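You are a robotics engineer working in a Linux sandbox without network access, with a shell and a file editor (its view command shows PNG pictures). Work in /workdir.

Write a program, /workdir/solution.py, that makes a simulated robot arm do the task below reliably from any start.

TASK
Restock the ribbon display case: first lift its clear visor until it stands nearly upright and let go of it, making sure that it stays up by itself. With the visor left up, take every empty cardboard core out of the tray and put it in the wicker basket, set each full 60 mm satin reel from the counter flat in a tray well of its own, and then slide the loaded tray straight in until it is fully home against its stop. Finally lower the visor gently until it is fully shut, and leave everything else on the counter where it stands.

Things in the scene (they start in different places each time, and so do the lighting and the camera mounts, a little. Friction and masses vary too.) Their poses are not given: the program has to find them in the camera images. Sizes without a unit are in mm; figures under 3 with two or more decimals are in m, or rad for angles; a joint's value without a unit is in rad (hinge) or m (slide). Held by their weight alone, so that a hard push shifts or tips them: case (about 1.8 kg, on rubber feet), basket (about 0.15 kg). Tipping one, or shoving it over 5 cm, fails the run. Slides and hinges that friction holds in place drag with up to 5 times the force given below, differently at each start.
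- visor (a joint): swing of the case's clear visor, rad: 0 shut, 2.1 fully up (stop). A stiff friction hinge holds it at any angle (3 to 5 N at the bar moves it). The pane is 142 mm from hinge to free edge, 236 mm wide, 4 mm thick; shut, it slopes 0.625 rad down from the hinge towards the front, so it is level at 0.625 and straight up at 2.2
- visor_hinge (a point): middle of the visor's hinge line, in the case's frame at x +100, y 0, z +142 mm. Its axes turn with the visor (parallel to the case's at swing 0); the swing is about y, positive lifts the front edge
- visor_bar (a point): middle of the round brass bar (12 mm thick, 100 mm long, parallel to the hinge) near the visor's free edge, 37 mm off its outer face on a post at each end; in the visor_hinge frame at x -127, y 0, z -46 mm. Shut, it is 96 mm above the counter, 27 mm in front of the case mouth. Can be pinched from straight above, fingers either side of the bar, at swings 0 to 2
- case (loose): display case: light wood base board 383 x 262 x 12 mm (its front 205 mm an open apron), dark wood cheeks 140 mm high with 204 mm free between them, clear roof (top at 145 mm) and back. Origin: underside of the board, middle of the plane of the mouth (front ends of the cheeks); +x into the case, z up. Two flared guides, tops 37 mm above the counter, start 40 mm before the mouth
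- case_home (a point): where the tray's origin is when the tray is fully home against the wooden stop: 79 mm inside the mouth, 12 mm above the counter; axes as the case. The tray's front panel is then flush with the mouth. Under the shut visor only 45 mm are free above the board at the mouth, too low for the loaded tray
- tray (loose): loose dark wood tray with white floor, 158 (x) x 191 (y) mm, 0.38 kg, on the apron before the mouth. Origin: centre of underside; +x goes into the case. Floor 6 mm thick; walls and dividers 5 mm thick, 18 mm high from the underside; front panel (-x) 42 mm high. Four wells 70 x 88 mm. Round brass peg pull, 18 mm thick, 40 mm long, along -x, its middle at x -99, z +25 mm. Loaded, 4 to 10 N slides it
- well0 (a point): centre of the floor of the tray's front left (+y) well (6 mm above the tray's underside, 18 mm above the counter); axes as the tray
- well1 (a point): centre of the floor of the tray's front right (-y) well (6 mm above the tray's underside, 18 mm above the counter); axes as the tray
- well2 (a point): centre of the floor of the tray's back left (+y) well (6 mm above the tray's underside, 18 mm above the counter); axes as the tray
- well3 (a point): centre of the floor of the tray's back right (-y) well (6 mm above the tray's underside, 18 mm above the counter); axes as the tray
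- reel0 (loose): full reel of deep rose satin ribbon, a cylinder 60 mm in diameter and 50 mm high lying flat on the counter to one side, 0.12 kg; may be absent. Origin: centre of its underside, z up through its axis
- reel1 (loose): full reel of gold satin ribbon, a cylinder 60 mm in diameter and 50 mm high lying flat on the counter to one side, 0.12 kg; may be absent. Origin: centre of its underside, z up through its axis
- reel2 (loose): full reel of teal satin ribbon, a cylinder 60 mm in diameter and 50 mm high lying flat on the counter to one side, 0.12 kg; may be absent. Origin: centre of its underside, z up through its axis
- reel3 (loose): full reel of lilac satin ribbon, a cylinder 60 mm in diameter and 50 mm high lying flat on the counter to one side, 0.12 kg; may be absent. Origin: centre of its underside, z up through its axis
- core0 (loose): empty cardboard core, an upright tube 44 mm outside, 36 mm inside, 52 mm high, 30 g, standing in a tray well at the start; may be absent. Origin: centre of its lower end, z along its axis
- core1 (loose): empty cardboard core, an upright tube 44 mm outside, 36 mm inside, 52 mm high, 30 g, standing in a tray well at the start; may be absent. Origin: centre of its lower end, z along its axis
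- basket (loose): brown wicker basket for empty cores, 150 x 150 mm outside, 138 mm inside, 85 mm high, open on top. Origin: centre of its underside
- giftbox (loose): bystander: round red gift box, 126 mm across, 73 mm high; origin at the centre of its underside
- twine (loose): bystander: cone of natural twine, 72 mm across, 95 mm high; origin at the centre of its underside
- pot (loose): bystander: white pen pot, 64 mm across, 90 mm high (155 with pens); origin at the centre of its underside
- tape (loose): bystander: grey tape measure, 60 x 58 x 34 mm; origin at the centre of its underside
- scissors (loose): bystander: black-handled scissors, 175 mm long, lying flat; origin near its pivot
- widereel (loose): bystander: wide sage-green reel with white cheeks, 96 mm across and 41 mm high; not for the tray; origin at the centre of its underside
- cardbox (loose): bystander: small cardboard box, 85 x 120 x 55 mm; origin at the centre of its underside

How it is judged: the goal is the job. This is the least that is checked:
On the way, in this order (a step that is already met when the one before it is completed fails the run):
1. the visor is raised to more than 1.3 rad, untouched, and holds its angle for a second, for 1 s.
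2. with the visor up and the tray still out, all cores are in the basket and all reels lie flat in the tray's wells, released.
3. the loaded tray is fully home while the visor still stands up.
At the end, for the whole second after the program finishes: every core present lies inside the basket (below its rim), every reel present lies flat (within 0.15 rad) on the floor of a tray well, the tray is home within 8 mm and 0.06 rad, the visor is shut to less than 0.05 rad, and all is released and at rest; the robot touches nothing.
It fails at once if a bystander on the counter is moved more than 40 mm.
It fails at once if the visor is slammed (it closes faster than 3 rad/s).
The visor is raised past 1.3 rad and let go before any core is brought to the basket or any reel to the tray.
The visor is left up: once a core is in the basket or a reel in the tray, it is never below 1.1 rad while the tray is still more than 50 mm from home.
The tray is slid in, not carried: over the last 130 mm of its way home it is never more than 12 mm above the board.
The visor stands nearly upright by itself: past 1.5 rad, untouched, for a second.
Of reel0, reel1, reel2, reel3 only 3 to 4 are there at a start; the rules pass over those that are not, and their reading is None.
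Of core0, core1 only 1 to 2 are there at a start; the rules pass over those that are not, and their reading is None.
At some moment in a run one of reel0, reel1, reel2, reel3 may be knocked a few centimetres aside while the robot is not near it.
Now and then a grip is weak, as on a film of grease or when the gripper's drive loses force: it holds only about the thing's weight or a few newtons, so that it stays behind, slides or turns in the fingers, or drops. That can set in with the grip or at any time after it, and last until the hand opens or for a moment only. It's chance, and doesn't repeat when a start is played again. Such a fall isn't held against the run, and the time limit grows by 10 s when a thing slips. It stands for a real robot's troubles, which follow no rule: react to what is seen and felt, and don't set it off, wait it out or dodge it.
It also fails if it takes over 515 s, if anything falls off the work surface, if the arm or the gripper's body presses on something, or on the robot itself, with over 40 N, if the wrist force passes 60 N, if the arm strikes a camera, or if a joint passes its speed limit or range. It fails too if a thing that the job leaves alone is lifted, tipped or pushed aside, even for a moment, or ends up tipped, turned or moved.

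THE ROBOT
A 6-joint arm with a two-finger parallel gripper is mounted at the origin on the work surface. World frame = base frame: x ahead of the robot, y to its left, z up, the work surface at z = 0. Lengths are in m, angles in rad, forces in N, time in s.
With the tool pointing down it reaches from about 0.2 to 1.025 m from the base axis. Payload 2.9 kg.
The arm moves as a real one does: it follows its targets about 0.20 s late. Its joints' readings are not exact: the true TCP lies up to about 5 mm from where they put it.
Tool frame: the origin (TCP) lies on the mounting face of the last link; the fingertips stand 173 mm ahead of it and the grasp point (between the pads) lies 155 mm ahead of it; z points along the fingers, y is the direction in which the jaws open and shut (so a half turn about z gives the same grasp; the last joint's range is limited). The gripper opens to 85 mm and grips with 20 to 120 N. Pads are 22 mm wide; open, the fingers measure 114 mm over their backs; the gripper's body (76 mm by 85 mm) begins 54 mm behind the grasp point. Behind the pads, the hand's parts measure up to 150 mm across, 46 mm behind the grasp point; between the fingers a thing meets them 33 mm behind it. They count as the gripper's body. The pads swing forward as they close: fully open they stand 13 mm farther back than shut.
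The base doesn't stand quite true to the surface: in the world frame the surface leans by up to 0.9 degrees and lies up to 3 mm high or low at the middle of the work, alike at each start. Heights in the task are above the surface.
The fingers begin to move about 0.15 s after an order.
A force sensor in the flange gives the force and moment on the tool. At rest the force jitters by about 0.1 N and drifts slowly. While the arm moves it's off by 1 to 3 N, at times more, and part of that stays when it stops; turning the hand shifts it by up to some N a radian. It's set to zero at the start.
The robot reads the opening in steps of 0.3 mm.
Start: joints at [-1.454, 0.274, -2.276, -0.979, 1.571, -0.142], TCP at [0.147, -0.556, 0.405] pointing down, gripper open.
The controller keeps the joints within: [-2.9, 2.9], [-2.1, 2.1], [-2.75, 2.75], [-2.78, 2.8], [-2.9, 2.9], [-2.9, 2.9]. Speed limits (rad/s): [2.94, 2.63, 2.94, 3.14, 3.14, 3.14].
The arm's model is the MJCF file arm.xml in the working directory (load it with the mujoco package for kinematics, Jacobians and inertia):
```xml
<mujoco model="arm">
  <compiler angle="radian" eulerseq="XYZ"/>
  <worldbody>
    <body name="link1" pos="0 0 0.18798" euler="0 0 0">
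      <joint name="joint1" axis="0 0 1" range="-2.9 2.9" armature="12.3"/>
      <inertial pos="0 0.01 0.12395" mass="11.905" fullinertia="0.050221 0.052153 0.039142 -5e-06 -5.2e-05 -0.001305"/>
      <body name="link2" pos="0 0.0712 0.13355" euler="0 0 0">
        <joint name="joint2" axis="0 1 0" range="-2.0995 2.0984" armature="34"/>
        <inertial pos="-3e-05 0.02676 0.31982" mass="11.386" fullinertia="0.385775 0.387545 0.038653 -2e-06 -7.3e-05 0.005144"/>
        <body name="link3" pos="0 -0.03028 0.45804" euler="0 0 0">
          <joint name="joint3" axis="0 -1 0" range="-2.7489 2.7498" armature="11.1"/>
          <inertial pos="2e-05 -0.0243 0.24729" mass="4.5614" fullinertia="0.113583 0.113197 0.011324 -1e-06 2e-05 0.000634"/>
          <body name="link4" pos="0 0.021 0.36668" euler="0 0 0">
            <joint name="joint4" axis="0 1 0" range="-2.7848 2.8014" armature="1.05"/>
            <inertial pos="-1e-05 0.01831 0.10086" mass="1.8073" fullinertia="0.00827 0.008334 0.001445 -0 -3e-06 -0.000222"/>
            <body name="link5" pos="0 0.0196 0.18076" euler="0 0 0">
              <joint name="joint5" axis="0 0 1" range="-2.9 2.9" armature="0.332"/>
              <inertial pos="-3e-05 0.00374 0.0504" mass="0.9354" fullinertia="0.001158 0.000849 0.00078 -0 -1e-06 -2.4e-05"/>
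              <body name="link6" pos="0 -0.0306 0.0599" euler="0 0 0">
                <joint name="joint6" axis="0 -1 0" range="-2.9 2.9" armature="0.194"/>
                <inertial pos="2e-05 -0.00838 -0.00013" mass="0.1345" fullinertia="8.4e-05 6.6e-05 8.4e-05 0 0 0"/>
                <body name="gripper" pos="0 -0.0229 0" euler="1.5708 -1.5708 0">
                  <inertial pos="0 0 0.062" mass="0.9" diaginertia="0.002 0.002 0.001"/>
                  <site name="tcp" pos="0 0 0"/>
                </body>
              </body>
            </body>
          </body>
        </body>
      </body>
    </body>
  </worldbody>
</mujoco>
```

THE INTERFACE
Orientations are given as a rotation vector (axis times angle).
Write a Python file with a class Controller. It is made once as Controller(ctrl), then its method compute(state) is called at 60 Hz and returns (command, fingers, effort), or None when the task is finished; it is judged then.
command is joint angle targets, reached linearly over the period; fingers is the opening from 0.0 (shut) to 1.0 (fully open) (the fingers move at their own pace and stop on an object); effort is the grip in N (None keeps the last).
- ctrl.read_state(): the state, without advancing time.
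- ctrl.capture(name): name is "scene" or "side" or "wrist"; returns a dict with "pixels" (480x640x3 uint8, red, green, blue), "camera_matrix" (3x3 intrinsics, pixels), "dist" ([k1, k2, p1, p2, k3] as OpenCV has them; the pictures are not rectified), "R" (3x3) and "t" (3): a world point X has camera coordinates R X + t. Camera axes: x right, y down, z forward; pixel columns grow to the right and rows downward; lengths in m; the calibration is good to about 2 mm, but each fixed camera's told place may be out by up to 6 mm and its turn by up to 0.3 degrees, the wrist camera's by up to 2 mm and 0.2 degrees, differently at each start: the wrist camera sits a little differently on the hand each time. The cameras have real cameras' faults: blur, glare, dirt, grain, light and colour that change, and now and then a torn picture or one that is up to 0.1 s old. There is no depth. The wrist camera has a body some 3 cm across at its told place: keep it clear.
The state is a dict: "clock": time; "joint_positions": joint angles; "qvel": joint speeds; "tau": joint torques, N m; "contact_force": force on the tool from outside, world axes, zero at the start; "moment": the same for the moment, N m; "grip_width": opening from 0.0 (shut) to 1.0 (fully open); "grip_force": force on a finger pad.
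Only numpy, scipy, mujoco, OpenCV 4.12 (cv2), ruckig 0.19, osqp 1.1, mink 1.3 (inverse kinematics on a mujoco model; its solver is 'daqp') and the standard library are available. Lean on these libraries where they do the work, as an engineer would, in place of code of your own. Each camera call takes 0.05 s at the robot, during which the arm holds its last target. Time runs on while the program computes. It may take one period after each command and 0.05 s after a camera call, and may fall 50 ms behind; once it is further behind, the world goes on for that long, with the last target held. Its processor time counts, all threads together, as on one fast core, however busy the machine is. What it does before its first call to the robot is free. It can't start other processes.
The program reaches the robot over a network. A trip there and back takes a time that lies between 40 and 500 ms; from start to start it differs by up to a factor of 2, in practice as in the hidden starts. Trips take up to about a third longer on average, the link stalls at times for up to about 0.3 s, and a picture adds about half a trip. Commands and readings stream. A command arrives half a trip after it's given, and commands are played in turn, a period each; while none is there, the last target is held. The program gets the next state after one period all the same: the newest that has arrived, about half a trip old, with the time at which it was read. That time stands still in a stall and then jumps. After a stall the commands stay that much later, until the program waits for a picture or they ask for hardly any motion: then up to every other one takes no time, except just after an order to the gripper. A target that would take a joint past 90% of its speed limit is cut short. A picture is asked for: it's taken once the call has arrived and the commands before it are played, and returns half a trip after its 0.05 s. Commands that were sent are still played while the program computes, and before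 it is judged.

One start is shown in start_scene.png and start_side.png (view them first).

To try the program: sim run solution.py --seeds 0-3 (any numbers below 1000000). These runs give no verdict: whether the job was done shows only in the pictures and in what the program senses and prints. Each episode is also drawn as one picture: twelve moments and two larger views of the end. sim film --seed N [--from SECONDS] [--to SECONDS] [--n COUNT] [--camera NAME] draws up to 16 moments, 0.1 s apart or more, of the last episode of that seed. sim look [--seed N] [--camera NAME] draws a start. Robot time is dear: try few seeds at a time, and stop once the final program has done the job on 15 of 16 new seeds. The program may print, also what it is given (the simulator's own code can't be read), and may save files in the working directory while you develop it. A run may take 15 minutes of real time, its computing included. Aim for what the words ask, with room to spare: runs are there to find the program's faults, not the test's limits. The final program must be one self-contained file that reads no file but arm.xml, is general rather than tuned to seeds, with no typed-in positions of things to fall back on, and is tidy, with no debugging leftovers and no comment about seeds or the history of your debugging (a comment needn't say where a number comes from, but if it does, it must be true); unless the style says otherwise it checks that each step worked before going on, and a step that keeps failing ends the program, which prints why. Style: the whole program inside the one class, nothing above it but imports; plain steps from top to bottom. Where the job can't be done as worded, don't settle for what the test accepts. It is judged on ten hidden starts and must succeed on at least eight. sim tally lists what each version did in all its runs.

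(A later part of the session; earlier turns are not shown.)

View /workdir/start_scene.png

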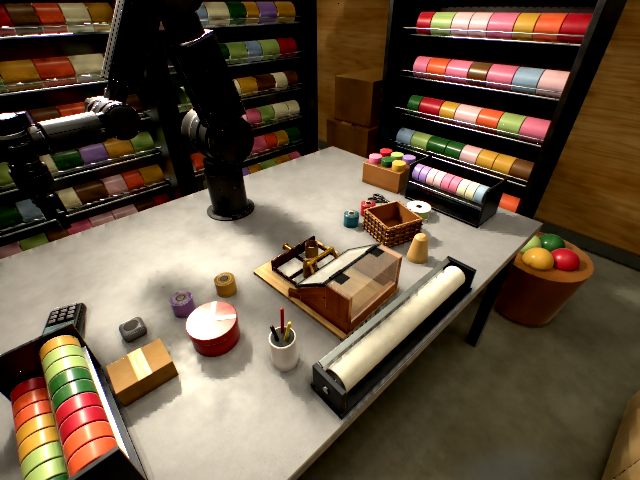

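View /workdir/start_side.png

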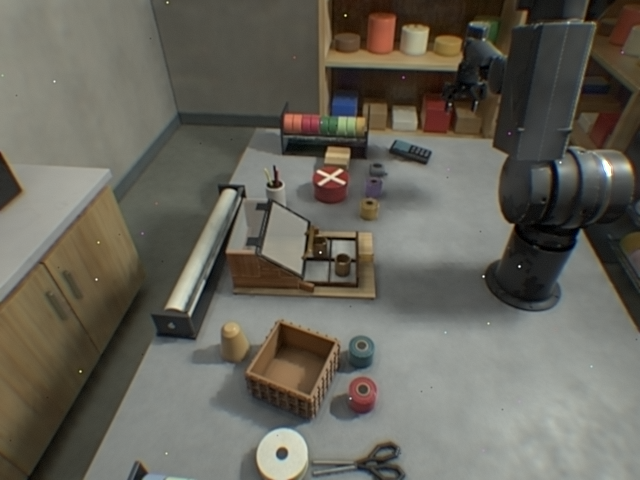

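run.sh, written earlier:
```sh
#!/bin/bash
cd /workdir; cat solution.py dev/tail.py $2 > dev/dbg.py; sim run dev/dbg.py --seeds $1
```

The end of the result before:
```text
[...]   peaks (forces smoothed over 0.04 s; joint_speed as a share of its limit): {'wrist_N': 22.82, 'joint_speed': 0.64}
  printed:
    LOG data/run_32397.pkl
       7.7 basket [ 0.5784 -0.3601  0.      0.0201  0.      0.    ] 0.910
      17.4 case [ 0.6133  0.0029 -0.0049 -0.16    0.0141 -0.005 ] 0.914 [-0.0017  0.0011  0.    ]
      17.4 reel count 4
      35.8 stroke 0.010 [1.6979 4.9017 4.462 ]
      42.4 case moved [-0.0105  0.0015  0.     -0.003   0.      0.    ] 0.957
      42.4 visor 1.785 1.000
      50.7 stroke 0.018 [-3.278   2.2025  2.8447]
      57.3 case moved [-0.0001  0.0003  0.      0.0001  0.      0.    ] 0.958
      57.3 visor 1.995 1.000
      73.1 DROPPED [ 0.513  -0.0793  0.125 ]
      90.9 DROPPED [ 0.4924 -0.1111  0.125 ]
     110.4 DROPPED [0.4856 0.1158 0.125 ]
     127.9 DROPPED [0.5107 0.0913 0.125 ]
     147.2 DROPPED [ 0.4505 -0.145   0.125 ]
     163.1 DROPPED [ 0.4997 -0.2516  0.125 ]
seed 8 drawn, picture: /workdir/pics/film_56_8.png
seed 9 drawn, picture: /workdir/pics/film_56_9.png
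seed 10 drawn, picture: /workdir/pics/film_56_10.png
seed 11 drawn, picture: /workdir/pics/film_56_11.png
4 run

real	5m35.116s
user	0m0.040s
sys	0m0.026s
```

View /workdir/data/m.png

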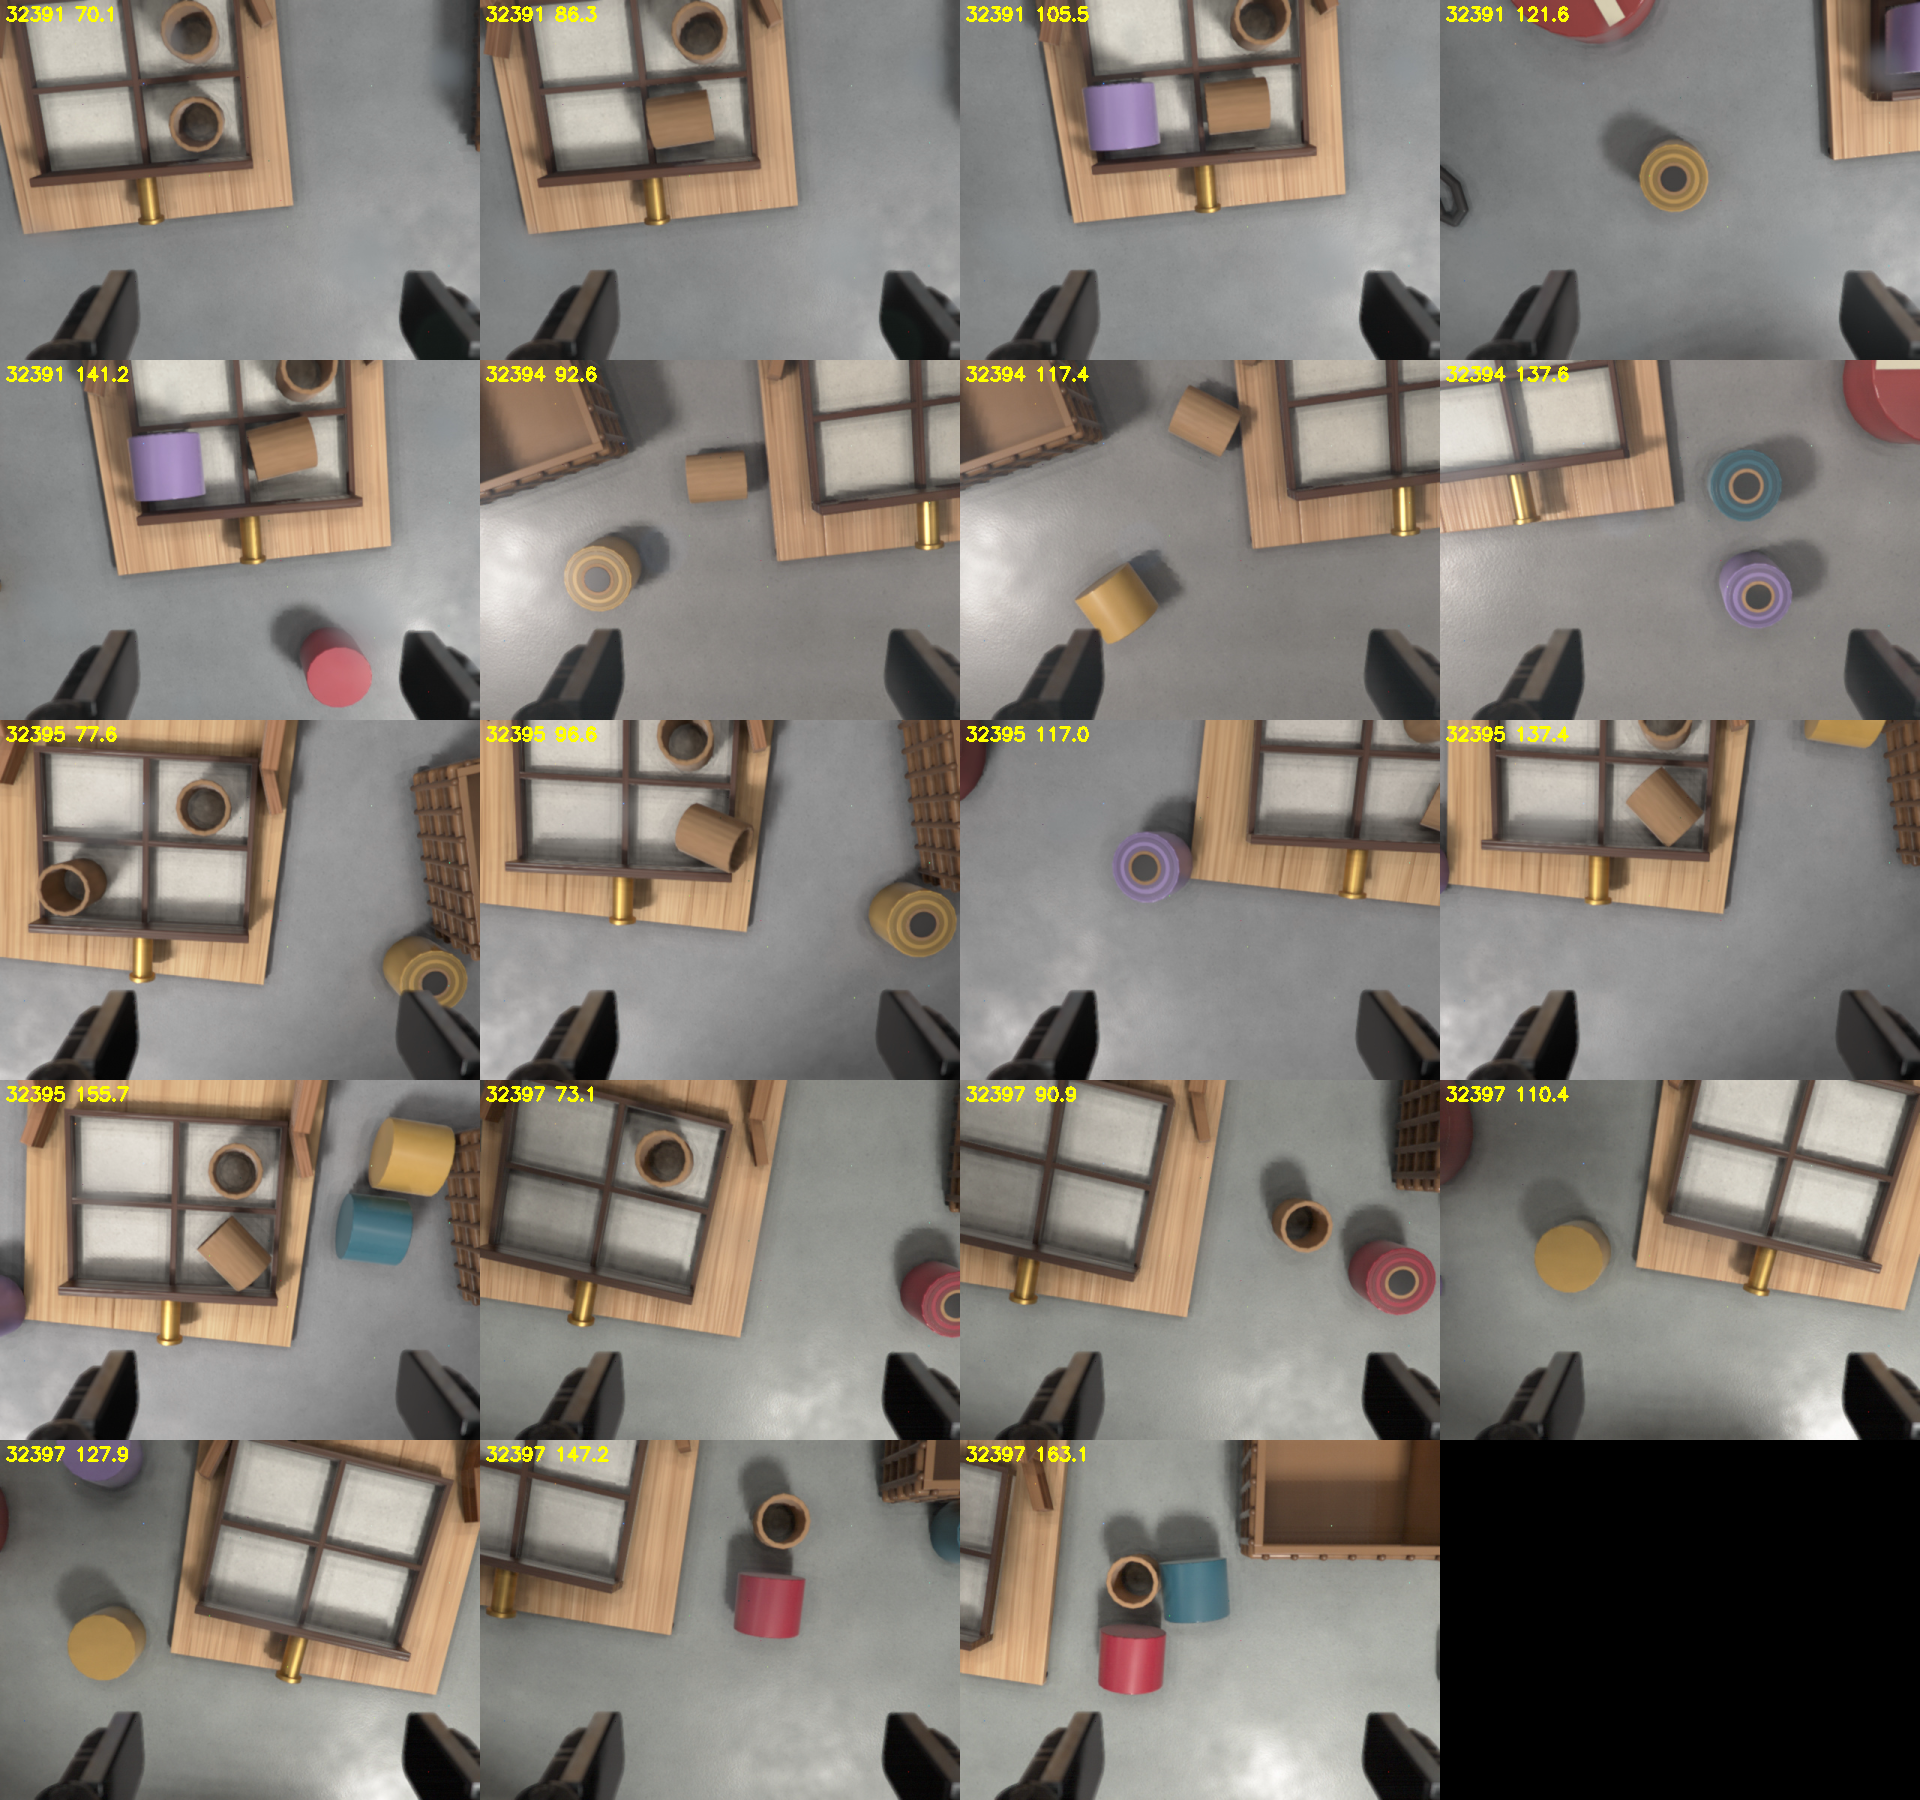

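```bash
cd /workdir && cat -n solution.py | sed -n 1,400p
```

```bash
cd /workdir && cat -n solution.py | sed -n 400,800p
```

```bash
cd /workdir && cat dev/run.sh dev/tail.py dev/off.py dev/show.py dev/x3.py dev/t9.py; ls data dev; sim tally; nproc
```

```text
     1	import cv2
     2	import mink
     3	import mujoco
     4	import numpy as np
     5	import ruckig
     6	from scipy.optimize import least_squares
     7	from scipy.spatial.transform import Rotation
     8	
     9	
    10	class Controller:
    11	    """Restocks the ribbon display case.
    12	
    13	    `job` is the whole task. Steps that take time are generators that yield once per control period.
    14	    A pose is [x, y, z, yaw, pitch, roll]; that of a reel or core is taken at its middle.
    15	    The hand is commanded by its grasp point. Things are found by fitting their outlines to
    16	    pictures from the wrist camera.
    17	    """
    18	
    19	    PERIOD = 1 / 60
    20	    GRASP_POINT = 0.155
    21	    FINGERTIP = 0.018
    22	    FULL_OPENING = 0.085
    23	    GRIP_FORCE = 20.0
    24	    UP = np.array([0.0, 0.0, 1.0])
    25	
    26	    HINGE = np.array([0.100, 0.0, 0.142])
    27	    BAR = np.array([-0.127, 0.0, -0.046])
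    28	    BAR_REACH = np.linalg.norm(BAR)
    29	    HOME = 0.079
    30	    WELLS = np.array([[0.039, 0.0465, 0.006], [0.039, -0.0465, 0.006],
    31	                      [-0.036, 0.0465, 0.006], [-0.036, -0.0465, 0.006]])
    32	
    33	    HOLD = 0.010  # the grasp point is this far above the middle of a standing reel or core
    34	    CARRY = 0.125  # height of the grasp point that takes a reel over a loaded tray
    35	
    36	    # Colour cues: weights on log red, log green, log blue and saturation.
    37	    BRIGHT = np.array([1, 1, 1, 0]) / 3
    38	    WARM = np.array([1.5, 0, -1.5, 0])
    39	    RED = np.array([2.5, -2.5, 0, 0])
    40	    VIVID = np.array([0, 0, 0, 1.5])
    41	
    42	    def __init__(self, ctrl):
    43	        self.ctrl = ctrl
    44	        model = mujoco.MjModel.from_xml_path("arm.xml")
    45	        self.arm = mink.Configuration(model)
    46	        self.sensed_arm = mink.Configuration(model)
    47	        self.ik_task = mink.FrameTask("tcp", "site", position_cost=1.0, orientation_cost=0.3)
    48	        self.build_outlines()
    49	        self.opening, self.effort = self.FULL_OPENING, self.GRIP_FORCE
    50	        self.forces = []
    51	        self.camera_error = np.zeros(3)
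    52	        self.filled_wells = set()
    53	        self.steps = self.job()
    54	
    55	    def compute(self, state):
    56	        self.state = state
    57	        self.forces = self.forces[-19:] + [np.array(state["contact_force"])]
    58	        try:
    59	            next(self.steps)
    60	        except StopIteration:
    61	            return None
    62	        except RuntimeError as reason:
    63	            print(f"Stopped at {state['clock']:.0f} s: {reason}")
    64	            return None
    65	        return self.arm.q.copy(), self.opening / self.FULL_OPENING, self.effort
    66	
    67	    def job(self):
    68	        self.arm.update(np.array(self.state["joint_positions"]))
    69	        self.point, self.turn = self.hand_pose(self.arm)
    70	        yield from self.survey()
    71	        yield from self.raise_visor()
    72	        yield from self.clear_cores()
    73	        yield from self.load_reels()
    74	        yield from self.slide_tray_home()
    75	        yield from self.shut_visor()
    76	        print(f"Done at {self.state['clock']:.0f} s")
    77	
    78	    def note(self, *a):  #DEV
    79	        pass  #DEV
    80	
    81	    # ------------------------------------------------------------------ step 1: find everything
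    82	
    83	    def survey(self):
    84	        for attempt in range(3):
    85	            shots = []
    86	            for x, y in ((0.43, -0.34), (0.50, 0.0), (0.43, 0.34)):
    87	                shots.append((yield from self.look_from([x + 0.03 * attempt, y, 0.48], self.facing(0.0, 0.3))))
    88	            if self.find_basket(shots) and (yield from self.find_case(shots[1])):
    89	                self.reel_count = max(3, len(self.spot(self.reel, shots, 0.0)))
    90	                self.note("reel count", self.reel_count)  #DEV
    91	                return
    92	        raise RuntimeError("the case and the basket were not both found")
    93	
    94	    def find_basket(self, shots):
    95	        yaws = np.arange(-0.78, 0.78, 0.06)
    96	        found = [(*self.search(shot, self.basket_edges, shot["eye"] * (1, 1, 0), 0.22, yaws)[0], shot) for shot in shots]
    97	        _, guess, shot = max(found, key=lambda entry: entry[0])
    98	        self.basket, support = self.fit_pose([shot], self.basket_edges, guess, [0.01, 0.01, 0, 0.05, 0, 0])
    99	        self.note("basket", self.basket, support)  #DEV
   100	        return support > 0.45
   101	
   102	    def find_case(self, overview):
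   103	        """Locate the case, and find the camera's mounting error from views with the hand turned both ways."""
   104	        ahead = overview["eye"] * (1, 1, 0) + (0.08, 0, 0)
   105	        score, guess = self.search(overview, self.board_edges, ahead, 0.16, np.arange(-0.5, 0.51, 0.025))[0]
   106	        if score < 0.35:
   107	            return False
   108	        shots = [overview]
   109	        for turn in (1.5, 0.0, -1.5):
   110	            shots.append((yield from self.look_from(self.at(guess, [-0.07, 0, 0.32]), self.facing(guess[3] + turn))))
   111	        self.swing = 0.0
   112	        edges = np.vstack([self.board_edges, self.placed(self.visor_edges, self.hinge_pose(self.swing))])
   113	        slack = [0.01, 0.01, 0.005, 0.05, 0.005, 0.005]
   114	        guess, _ = self.fit_pose(shots[::2], edges, guess, slack)
   115	        left, right = (self.fit_pose([shot], edges, guess, [0.01, 0.01, 0, 0.05, 0, 0])[0] for shot in shots[1::2])
   116	        error = np.linalg.solve((shots[1]["hand"] - shots[3]["hand"])[:2, :2], (left - right)[:2])
   117	        error = np.r_[np.clip(error, -0.003, 0.003), 0]
   118	        self.camera_error += error
   119	        for shot in shots:
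   120	            shot["eye"] = shot["eye"] - shot["hand"] @ error
   121	        self.case, support = self.fit_pose(shots, edges, guess, slack)
   122	        self.tray = self.moved(self.case, [-0.085, 0, 0.012])
   123	        self.note("case", self.case, support, self.camera_error)  #DEV
   124	        return support > 0.55
   125	
   126	    # ------------------------------------------------------------------ step 2: raise the visor
   127	
   128	    def raise_visor(self):
   129	        for _ in range(6):
   130	            if self.swing < 1.58:
   131	                yield from self.lift_bar()
   132	            else:
   133	                yield from self.push_bar(2.02, lambda way: (np.interp(way, [0, 0.12, 0.35], [-0.002, 0.006, 0.009]), -0.1))
   134	            yield from self.measure_visor()
   135	            if self.swing > 1.8:
   136	                return
   137	        raise RuntimeError("the visor would not stay up")
   138	
   139	    def lift_bar(self):
   140	        """Pinch the bar and lift it most of the way.
   141	
   142	        A stiff hinge takes about as much force as slides the case. So where the force turns sideways
   143	        the hand grips harder and turns a little faster than the visor: the pads' friction then helps.
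   144	        Until then the bar rolls towards the fingertips, and the hand draws back to match.
   145	        """
   146	        start, lead = self.swing, 1.05
   147	
   148	        def hand(swing):
   149	            depth = 0.001 - 0.006 * (min(swing, lead) - min(start, lead))
   150	            return self.around_bar(swing, depth, np.interp(swing, [lead, 1.2, 1.7], [0.55, 0.33, -0.22]))
   151	
   152	        self.opening = 0.028
   153	        point, turn = hand(start)
   154	        if (yield from self.reach_in(point + turn.apply([0, 0, 0.004]), turn, 0.04)):
   155	            # The joints stick when they reverse: let that happen before the bar is held.
   156	            yield from self.move(point, turn, 0.03)
   157	            yield from self.settle()
   158	            rest = self.force(10)
   159	            yield from self.set_fingers(0.0)
   160	            trouble = lambda: self.width() < 0.006 or np.linalg.norm(self.force() - rest) > 28
   161	            if not (yield from self.follow(hand, start, max(start, lead), 0.22, trouble)):
   162	                self.effort = 35.0
   163	                if not (yield from self.follow(hand, max(start, lead), 1.7, 0.2, trouble)):
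   164	                    yield from self.settle(trouble)
   165	            self.note("stroke", self.width(), self.force() - rest)  #DEV
   166	            self.effort = self.GRIP_FORCE
   167	            yield from self.set_fingers(0.028)
   168	        yield from self.back_out(0.05)
   169	
   170	    def push_bar(self, goal, depth_and_tilt):
   171	        """Swing the bar between loose fingers, which cannot lift or crush the case near the top of the arc."""
   172	        start = self.swing
   173	        hand = lambda swing: self.around_bar(swing, *depth_and_tilt(abs(swing - start)))
   174	        self.opening = 0.028
   175	        if (yield from self.reach_in(*hand(start), 0.04)):
   176	            rest = self.force(10)
   177	            yield from self.set_fingers(0.018)
   178	            blocked = lambda: np.linalg.norm(self.force() - rest) > 30
   179	            if not (yield from self.follow(hand, start, goal, 0.22, blocked)):
   180	                yield from self.settle(blocked)
   181	            self.note("stroke", self.width(), self.force() - rest)  #DEV
   182	            yield from self.set_fingers(0.028)
   183	        yield from self.back_out(0.05)
   184	
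   185	    def around_bar(self, swing, depth, tilt):
   186	        """Hand pose with a finger on either side of the bar, `depth` deeper than a centred grasp."""
   187	        turn = self.facing(self.case[3], tilt) * Rotation.from_euler("z", np.pi / 2)
   188	        return self.bar_point(swing) + turn.apply([0, 0, depth]), turn
   189	
   190	    def measure_visor(self):
   191	        """Measure the swing with the hand well clear, and the case again, which may have slid."""
   192	        yield from self.move(np.r_[self.point[:2], max(self.point[2], 0.36)], self.turn)
   193	        self.opening = self.FULL_OPENING
   194	        for attempt in range(3):
   195	            above = yield from self.look_from(self.at(self.case, [0.03 + 0.015 * attempt, 0, 0.40]), self.facing(self.case[3]))
   196	            shots = [above, (yield from self.look_at_case())]
   197	            outline = lambda edges, swing: self.placed(self.placed(edges, self.hinge_pose(swing)), self.case)
   198	            shown = lambda swing: self.visor_edges if swing < 1.3 else self.bar_edges
   199	            guess = max(np.arange(0, 2.11, 0.015), key=lambda swing: self.support(shots, outline(shown(swing), swing), 3))
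   200	            (self.swing,), support = self.fit(shots, lambda values: outline(shown(guess), values[0]), [guess], [0.1])
   201	            self.note("visor", self.swing, support)  #DEV
   202	            if support > 0.5:
   203	                return
   204	        raise RuntimeError("the visor cannot be made out")
   205	
   206	    def look_at_case(self):
   207	        self.opening = self.FULL_OPENING
   208	        for attempt in range(3):
   209	            shot = yield from self.look_from(self.at(self.case, [-0.11 - 0.015 * attempt, 0, 0.34]), self.facing(self.case[3], 0.3))
   210	            pose, support = self.relocate(shot, self.board_edges, self.case, 0.04, 0.1)
   211	            self.note("case moved", pose - self.case, support)  #DEV
   212	            if support > 0.6:
   213	                self.case = pose
   214	                return shot
   215	        raise RuntimeError("the case cannot be made out")
   216	
   217	    # ------------------------------------------------------------------ step 3: cores to the basket
   218	
   219	    def clear_cores(self):
   220	        delivered, astray = 0, False
   221	        for _ in range(8):
   222	            cores = yield from self.find_cores(astray)
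   223	            if not cores:
   224	                if astray or not delivered:
   225	                    raise RuntimeError("a core is missing")
   226	                return
   227	            astray = not ((yield from self.pick(self.core, cores[0], cores[1:])) and (yield from self.put_in_basket(delivered)))
   228	            delivered += not astray
   229	        raise RuntimeError("the cores keep slipping")
   230	
   231	    def put_in_basket(self, delivered):
   232	        """Stand the held core in the basket, beside any that is there. True if it went in."""
   233	        turn = self.facing(self.basket[3])
   234	        yield from self.carry(self.gate(self.basket[:3], 0.145), turn)
   235	        for attempt in range(2):
   236	            seat = self.at(self.basket, [0.028 * (-1) ** (delivered + attempt), 0, 0.006 + self.core["height"] / 2 + self.HOLD])
   237	            yield from self.move(np.r_[self.point[:2], 0.145], self.turn)
   238	            yield from self.carry(np.r_[seat[:2], 0.145], turn)
   239	            if not self.holding() or not (yield from self.lower(seat, ((0.05, 0.06), (0.006, 0.014)))):
   240	                break
   241	        inside = np.abs(self.within(self.basket, self.sensed_point())[:2]).max() < 0.05
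   242	        self.note("delivered", inside, self.point, self.width())  #DEV
   243	        yield from self.set_fingers(self.width() + 0.012)
   244	        yield from self.move(np.r_[self.point[:2], 0.2], self.turn)
   245	        yield from self.move(self.gate(self.point, 0.22), self.turn)
   246	        return inside
   247	
   248	    def find_cores(self, astray):
   249	        """Cores in the tray; if one has gone astray, those anywhere outside the basket."""
   250	        for look in (self.look_at_tray, self.look_at_case):
   251	            cores = self.spot(self.core, [(yield from look())], self.tray[2] + 0.006, self.tray, 0.12)
   252	            if cores and not astray:
   253	                return cores
   254	        return (yield from self.hunt(self.core)) if astray else []
   255	
   256	    # ------------------------------------------------------------------ step 4: reels to the tray
   257	
   258	    def load_reels(self):
   259	        sides, free_spot = [1, -1], None
   260	        for _ in range(12):
   261	            reels = yield from self.check_tray()
   262	            while sides and not reels:
   263	                shot = yield from self.look_from([0.41, 0.33 * sides[0], 0.36], self.facing(0.0, 0.2))
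   264	                reels = [reel for reel in self.spot(self.reel, [shot], 0.0) if not self.is_seated(reel)]
   265	                sides = sides if reels else sides[1:]
   266	            if not reels and len(self.filled_wells) < self.reel_count:
   267	                reels = yield from self.hunt(self.reel)
   268	                if not reels:
   269	                    raise RuntimeError("a reel is missing")
   270	            if not reels:
   271	                return
   272	            reels.sort(key=lambda reel: np.linalg.norm(reel[:2] - self.tray[:2]))
   273	            on_counter = np.abs(self.within(self.case, reels[0][:3]) + (0.04, 0, 0))[:2].max() > 0.17
   274	            if (yield from self.pick(self.reel, reels[0], reels[1:])):
   275	                if on_counter:
   276	                    free_spot = self.picked_at
   277	                if not (on_counter and (yield from self.seat_reel())):
   278	                    yield from self.put_back(*free_spot)
   279	        raise RuntimeError("the reels would not go into their wells")
   280	
   281	    def look_at_tray(self):
   282	        self.opening = self.FULL_OPENING
   283	        yield from self.move(np.r_[self.point[:2], max(self.point[2], 0.17)], self.turn)
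   284	        for attempt in range(3):
   285	            shot = yield from self.look_from(self.at(self.tray, [-0.015 * attempt, 0, 0.25 + 0.02 * attempt]), self.facing(self.tray[3]))
   286	            pose, support = self.relocate(shot, self.tray_edges, self.tray, 0.04, 0.16)
   287	            self.note("tray", pose, support)  #DEV
   288	            if support > 0.35:
   289	                self.tray = pose
   290	                return shot
   291	        raise RuntimeError("the tray cannot be made out")
   292	
   293	    def check_tray(self):
   294	        """Confirm the wells that count as filled; return any other reels on the tray."""
   295	        for look in (self.look_at_tray, self.look_at_case):
   296	            reels = self.spot(self.reel, [(yield from look())], self.tray[2] + 0.006, self.tray, 0.13)
   297	            confirmed = {self.well_under(reel) for reel in reels} & self.filled_wells
   298	            self.note("in tray", *[self.within(self.tray, r[:3]) for r in reels])  #DEV
   299	            if confirmed == self.filled_wells:
   300	                break
   301	        self.filled_wells = confirmed
   302	        return [reel for reel in reels if not self.is_seated(reel)]
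   303	
   304	    def well_under(self, reel, margin=0.0):
   305	        offsets = np.abs(self.within(self.tray, reel[:3]) - self.WELLS)[:, :2] - margin
   306	        return next((index for index, offset in enumerate(offsets) if np.all(offset < (0.006, 0.015))), None)
   307	
   308	    def is_seated(self, reel):
   309	        return self.well_under(reel, 0.015) in self.filled_wells
   310	
   311	    def seat_reel(self):
   312	        """Carry the held reel to a free well and lower it until it is felt to touch the floor. True if it did."""
   313	        free = [index for index in range(len(self.WELLS)) if index not in self.filled_wells]
   314	        if not free:
   315	            raise RuntimeError("there is a reel left but no free well")
   316	        index = min(free, key=lambda i: np.linalg.norm(self.at(self.tray, self.WELLS[i]) - self.point) - 2 * self.WELLS[i, 0])
   317	        seat = self.at(self.tray, self.WELLS[index] + (self.reel["height"] / 2 + self.HOLD) * self.UP)
   318	        yield from self.carry(np.r_[seat[:2], self.CARRY], self.facing(self.tray[3]))
   319	        if not (yield from self.held_true()):
   320	            return False
   321	        yield from self.lower(seat, ((0.018, 0.04), (0.005, 0.008), (-0.007, 0.002)))
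   322	        self.note("placed", index, self.point - seat, self.width())  #DEV
   323	        if not self.holding() or self.point[2] - seat[2] > 0.007:
   324	            return False
   325	        self.filled_wells.add(index)
   326	        yield from self.set_fingers(0.072)
   327	        return True
   328	
   329	    def held_true(self):
   330	        """Whether the reel is still in the fingers and has neither slid nor turned."""
   331	        shot = yield from self.look_from(self.point, self.turn)
   332	        outline = lambda values: self.placed(self.reel["edges"], np.r_[self.point + (0, values[1], values[0] - self.HOLD), 0, 0, 0])
   333	        guess = max(np.arange(-0.03, 0.012, 0.001), key=lambda slide: self.support([shot], outline([slide, 0]), 5))
   334	        (slide, _), support = self.fit([shot], outline, [guess, 0], [0.003, 0.001])
   335	        self.note("held", slide, support, self.width())  #DEV
   336	        return self.holding() and support > 0.35 and abs(slide) < 0.007
   337	
   338	    def put_back(self, point, turn):
   339	        """Set a reel that may sit askew in the fingers down on the flat counter, to be gripped afresh."""
   340	        yield from self.move(np.r_[self.point[:2], self.CARRY + 0.02], self.turn, 0.1)
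   341	        yield from self.carry(np.r_[point[:2], self.CARRY + 0.02], turn)
   342	        if self.holding():
   343	            yield from self.lower(point, ((0.03, 0.06), (0.0, 0.006)))
   344	        yield from self.set_fingers(self.FULL_OPENING)
   345	
   346	    # ------------------------------------------------------------------ step 5: tray home
   347	
   348	    def slide_tray_home(self):
   349	        """Push the front panel with a finger on either side of the peg, which also squares the tray."""
   350	        yield from self.look_at_case()
   351	        for _ in range(4):
   352	            depth, side, _ = self.within(self.case, self.tray[:3])
   353	            start, near = depth - 0.016, self.HOME - 0.005
   354	
   355	            def hand(x):
   356	                # The hand rises a little, so that friction on the panel does not press the tray down.
   357	                local = [x - 0.0895, np.interp(x, [start, start + 0.08], [side, 0]), 0.038 + 0.03 * (x - start)]
   358	                return self.at(self.case, local), self.facing(self.case[3], np.interp(x, [-0.08, 0.06], [-0.15, 0.2]))
   359	
   360	            self.opening = 0.06
   361	            ahead = self.rotation(self.case)[:, 0]
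   362	            if (yield from self.reach_in(*hand(start), 0.05)):
   363	                rest = self.force(10)
   364	                push = lambda count=4: (rest - self.force(count)) @ ahead
   365	                if not (yield from self.follow(hand, start, near, 0.03, lambda: push() > 18)):
   366	                    sliding = push(20)
   367	                    felt = yield from self.follow(hand, near, near + 0.012, 0.002, lambda: push() > sliding + 5)
   368	                    self.note("home", felt, sliding, self.within(self.case, self.point))  #DEV
   369	            expected = self.moved(self.case, self.within(self.case, self.point) * (1, 1, 0) + (0.0895, 0, 0.012))
   370	            yield from self.move(self.point - 0.008 * ahead, self.turn, 0.05)
   371	            yield from self.back_out(0.12)
   372	            shot = yield from self.look_at_case()
   373	            self.tray, support = self.relocate(shot, self.tray_edges, expected, 0.02, 0.08)
   374	            self.note("tray in case", self.within(self.case, self.tray[:3]), self.tray[3] - self.case[3], support)  #DEV
   375	            if support > 0.3 and self.within(self.case, self.tray[:3])[0] > self.HOME - 0.003:
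   376	                return
   377	        raise RuntimeError("the tray would not go home")
   378	
   379	    # ------------------------------------------------------------------ step 6: shut the visor
   380	
   381	    def shut_visor(self):
   382	        """Draw the bar forward between loose fingers, then press it down with the fingertips."""
   383	        for _ in range(6):
   384	            if self.swing > 1.25:
   385	                yield from self.push_bar(1.05, lambda way: (0.002, min(0.3, 0.1 + 0.5 * way)))
   386	            else:
   387	                yield from self.press_visor_down()
   388	            yield from self.measure_visor()
   389	            if self.swing < 0.025:
   390	                return
   391	        raise RuntimeError("the visor would not shut")
   392	
   393	    def on_bar(self, swing):
   394	        """Hand pose with the shut fingertips resting on the bar."""
   395	        turn = self.facing(self.case[3], np.interp(swing, [0.2, 1.1], [0.15, -0.45]))
   396	        return self.bar_point(swing) - turn.apply([0, 0, self.FINGERTIP + 0.006]), turn
   397	
   398	    def press_visor_down(self):
   399	        self.opening = 0.0
   400	        point, turn = self.on_bar(self.swing)
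```

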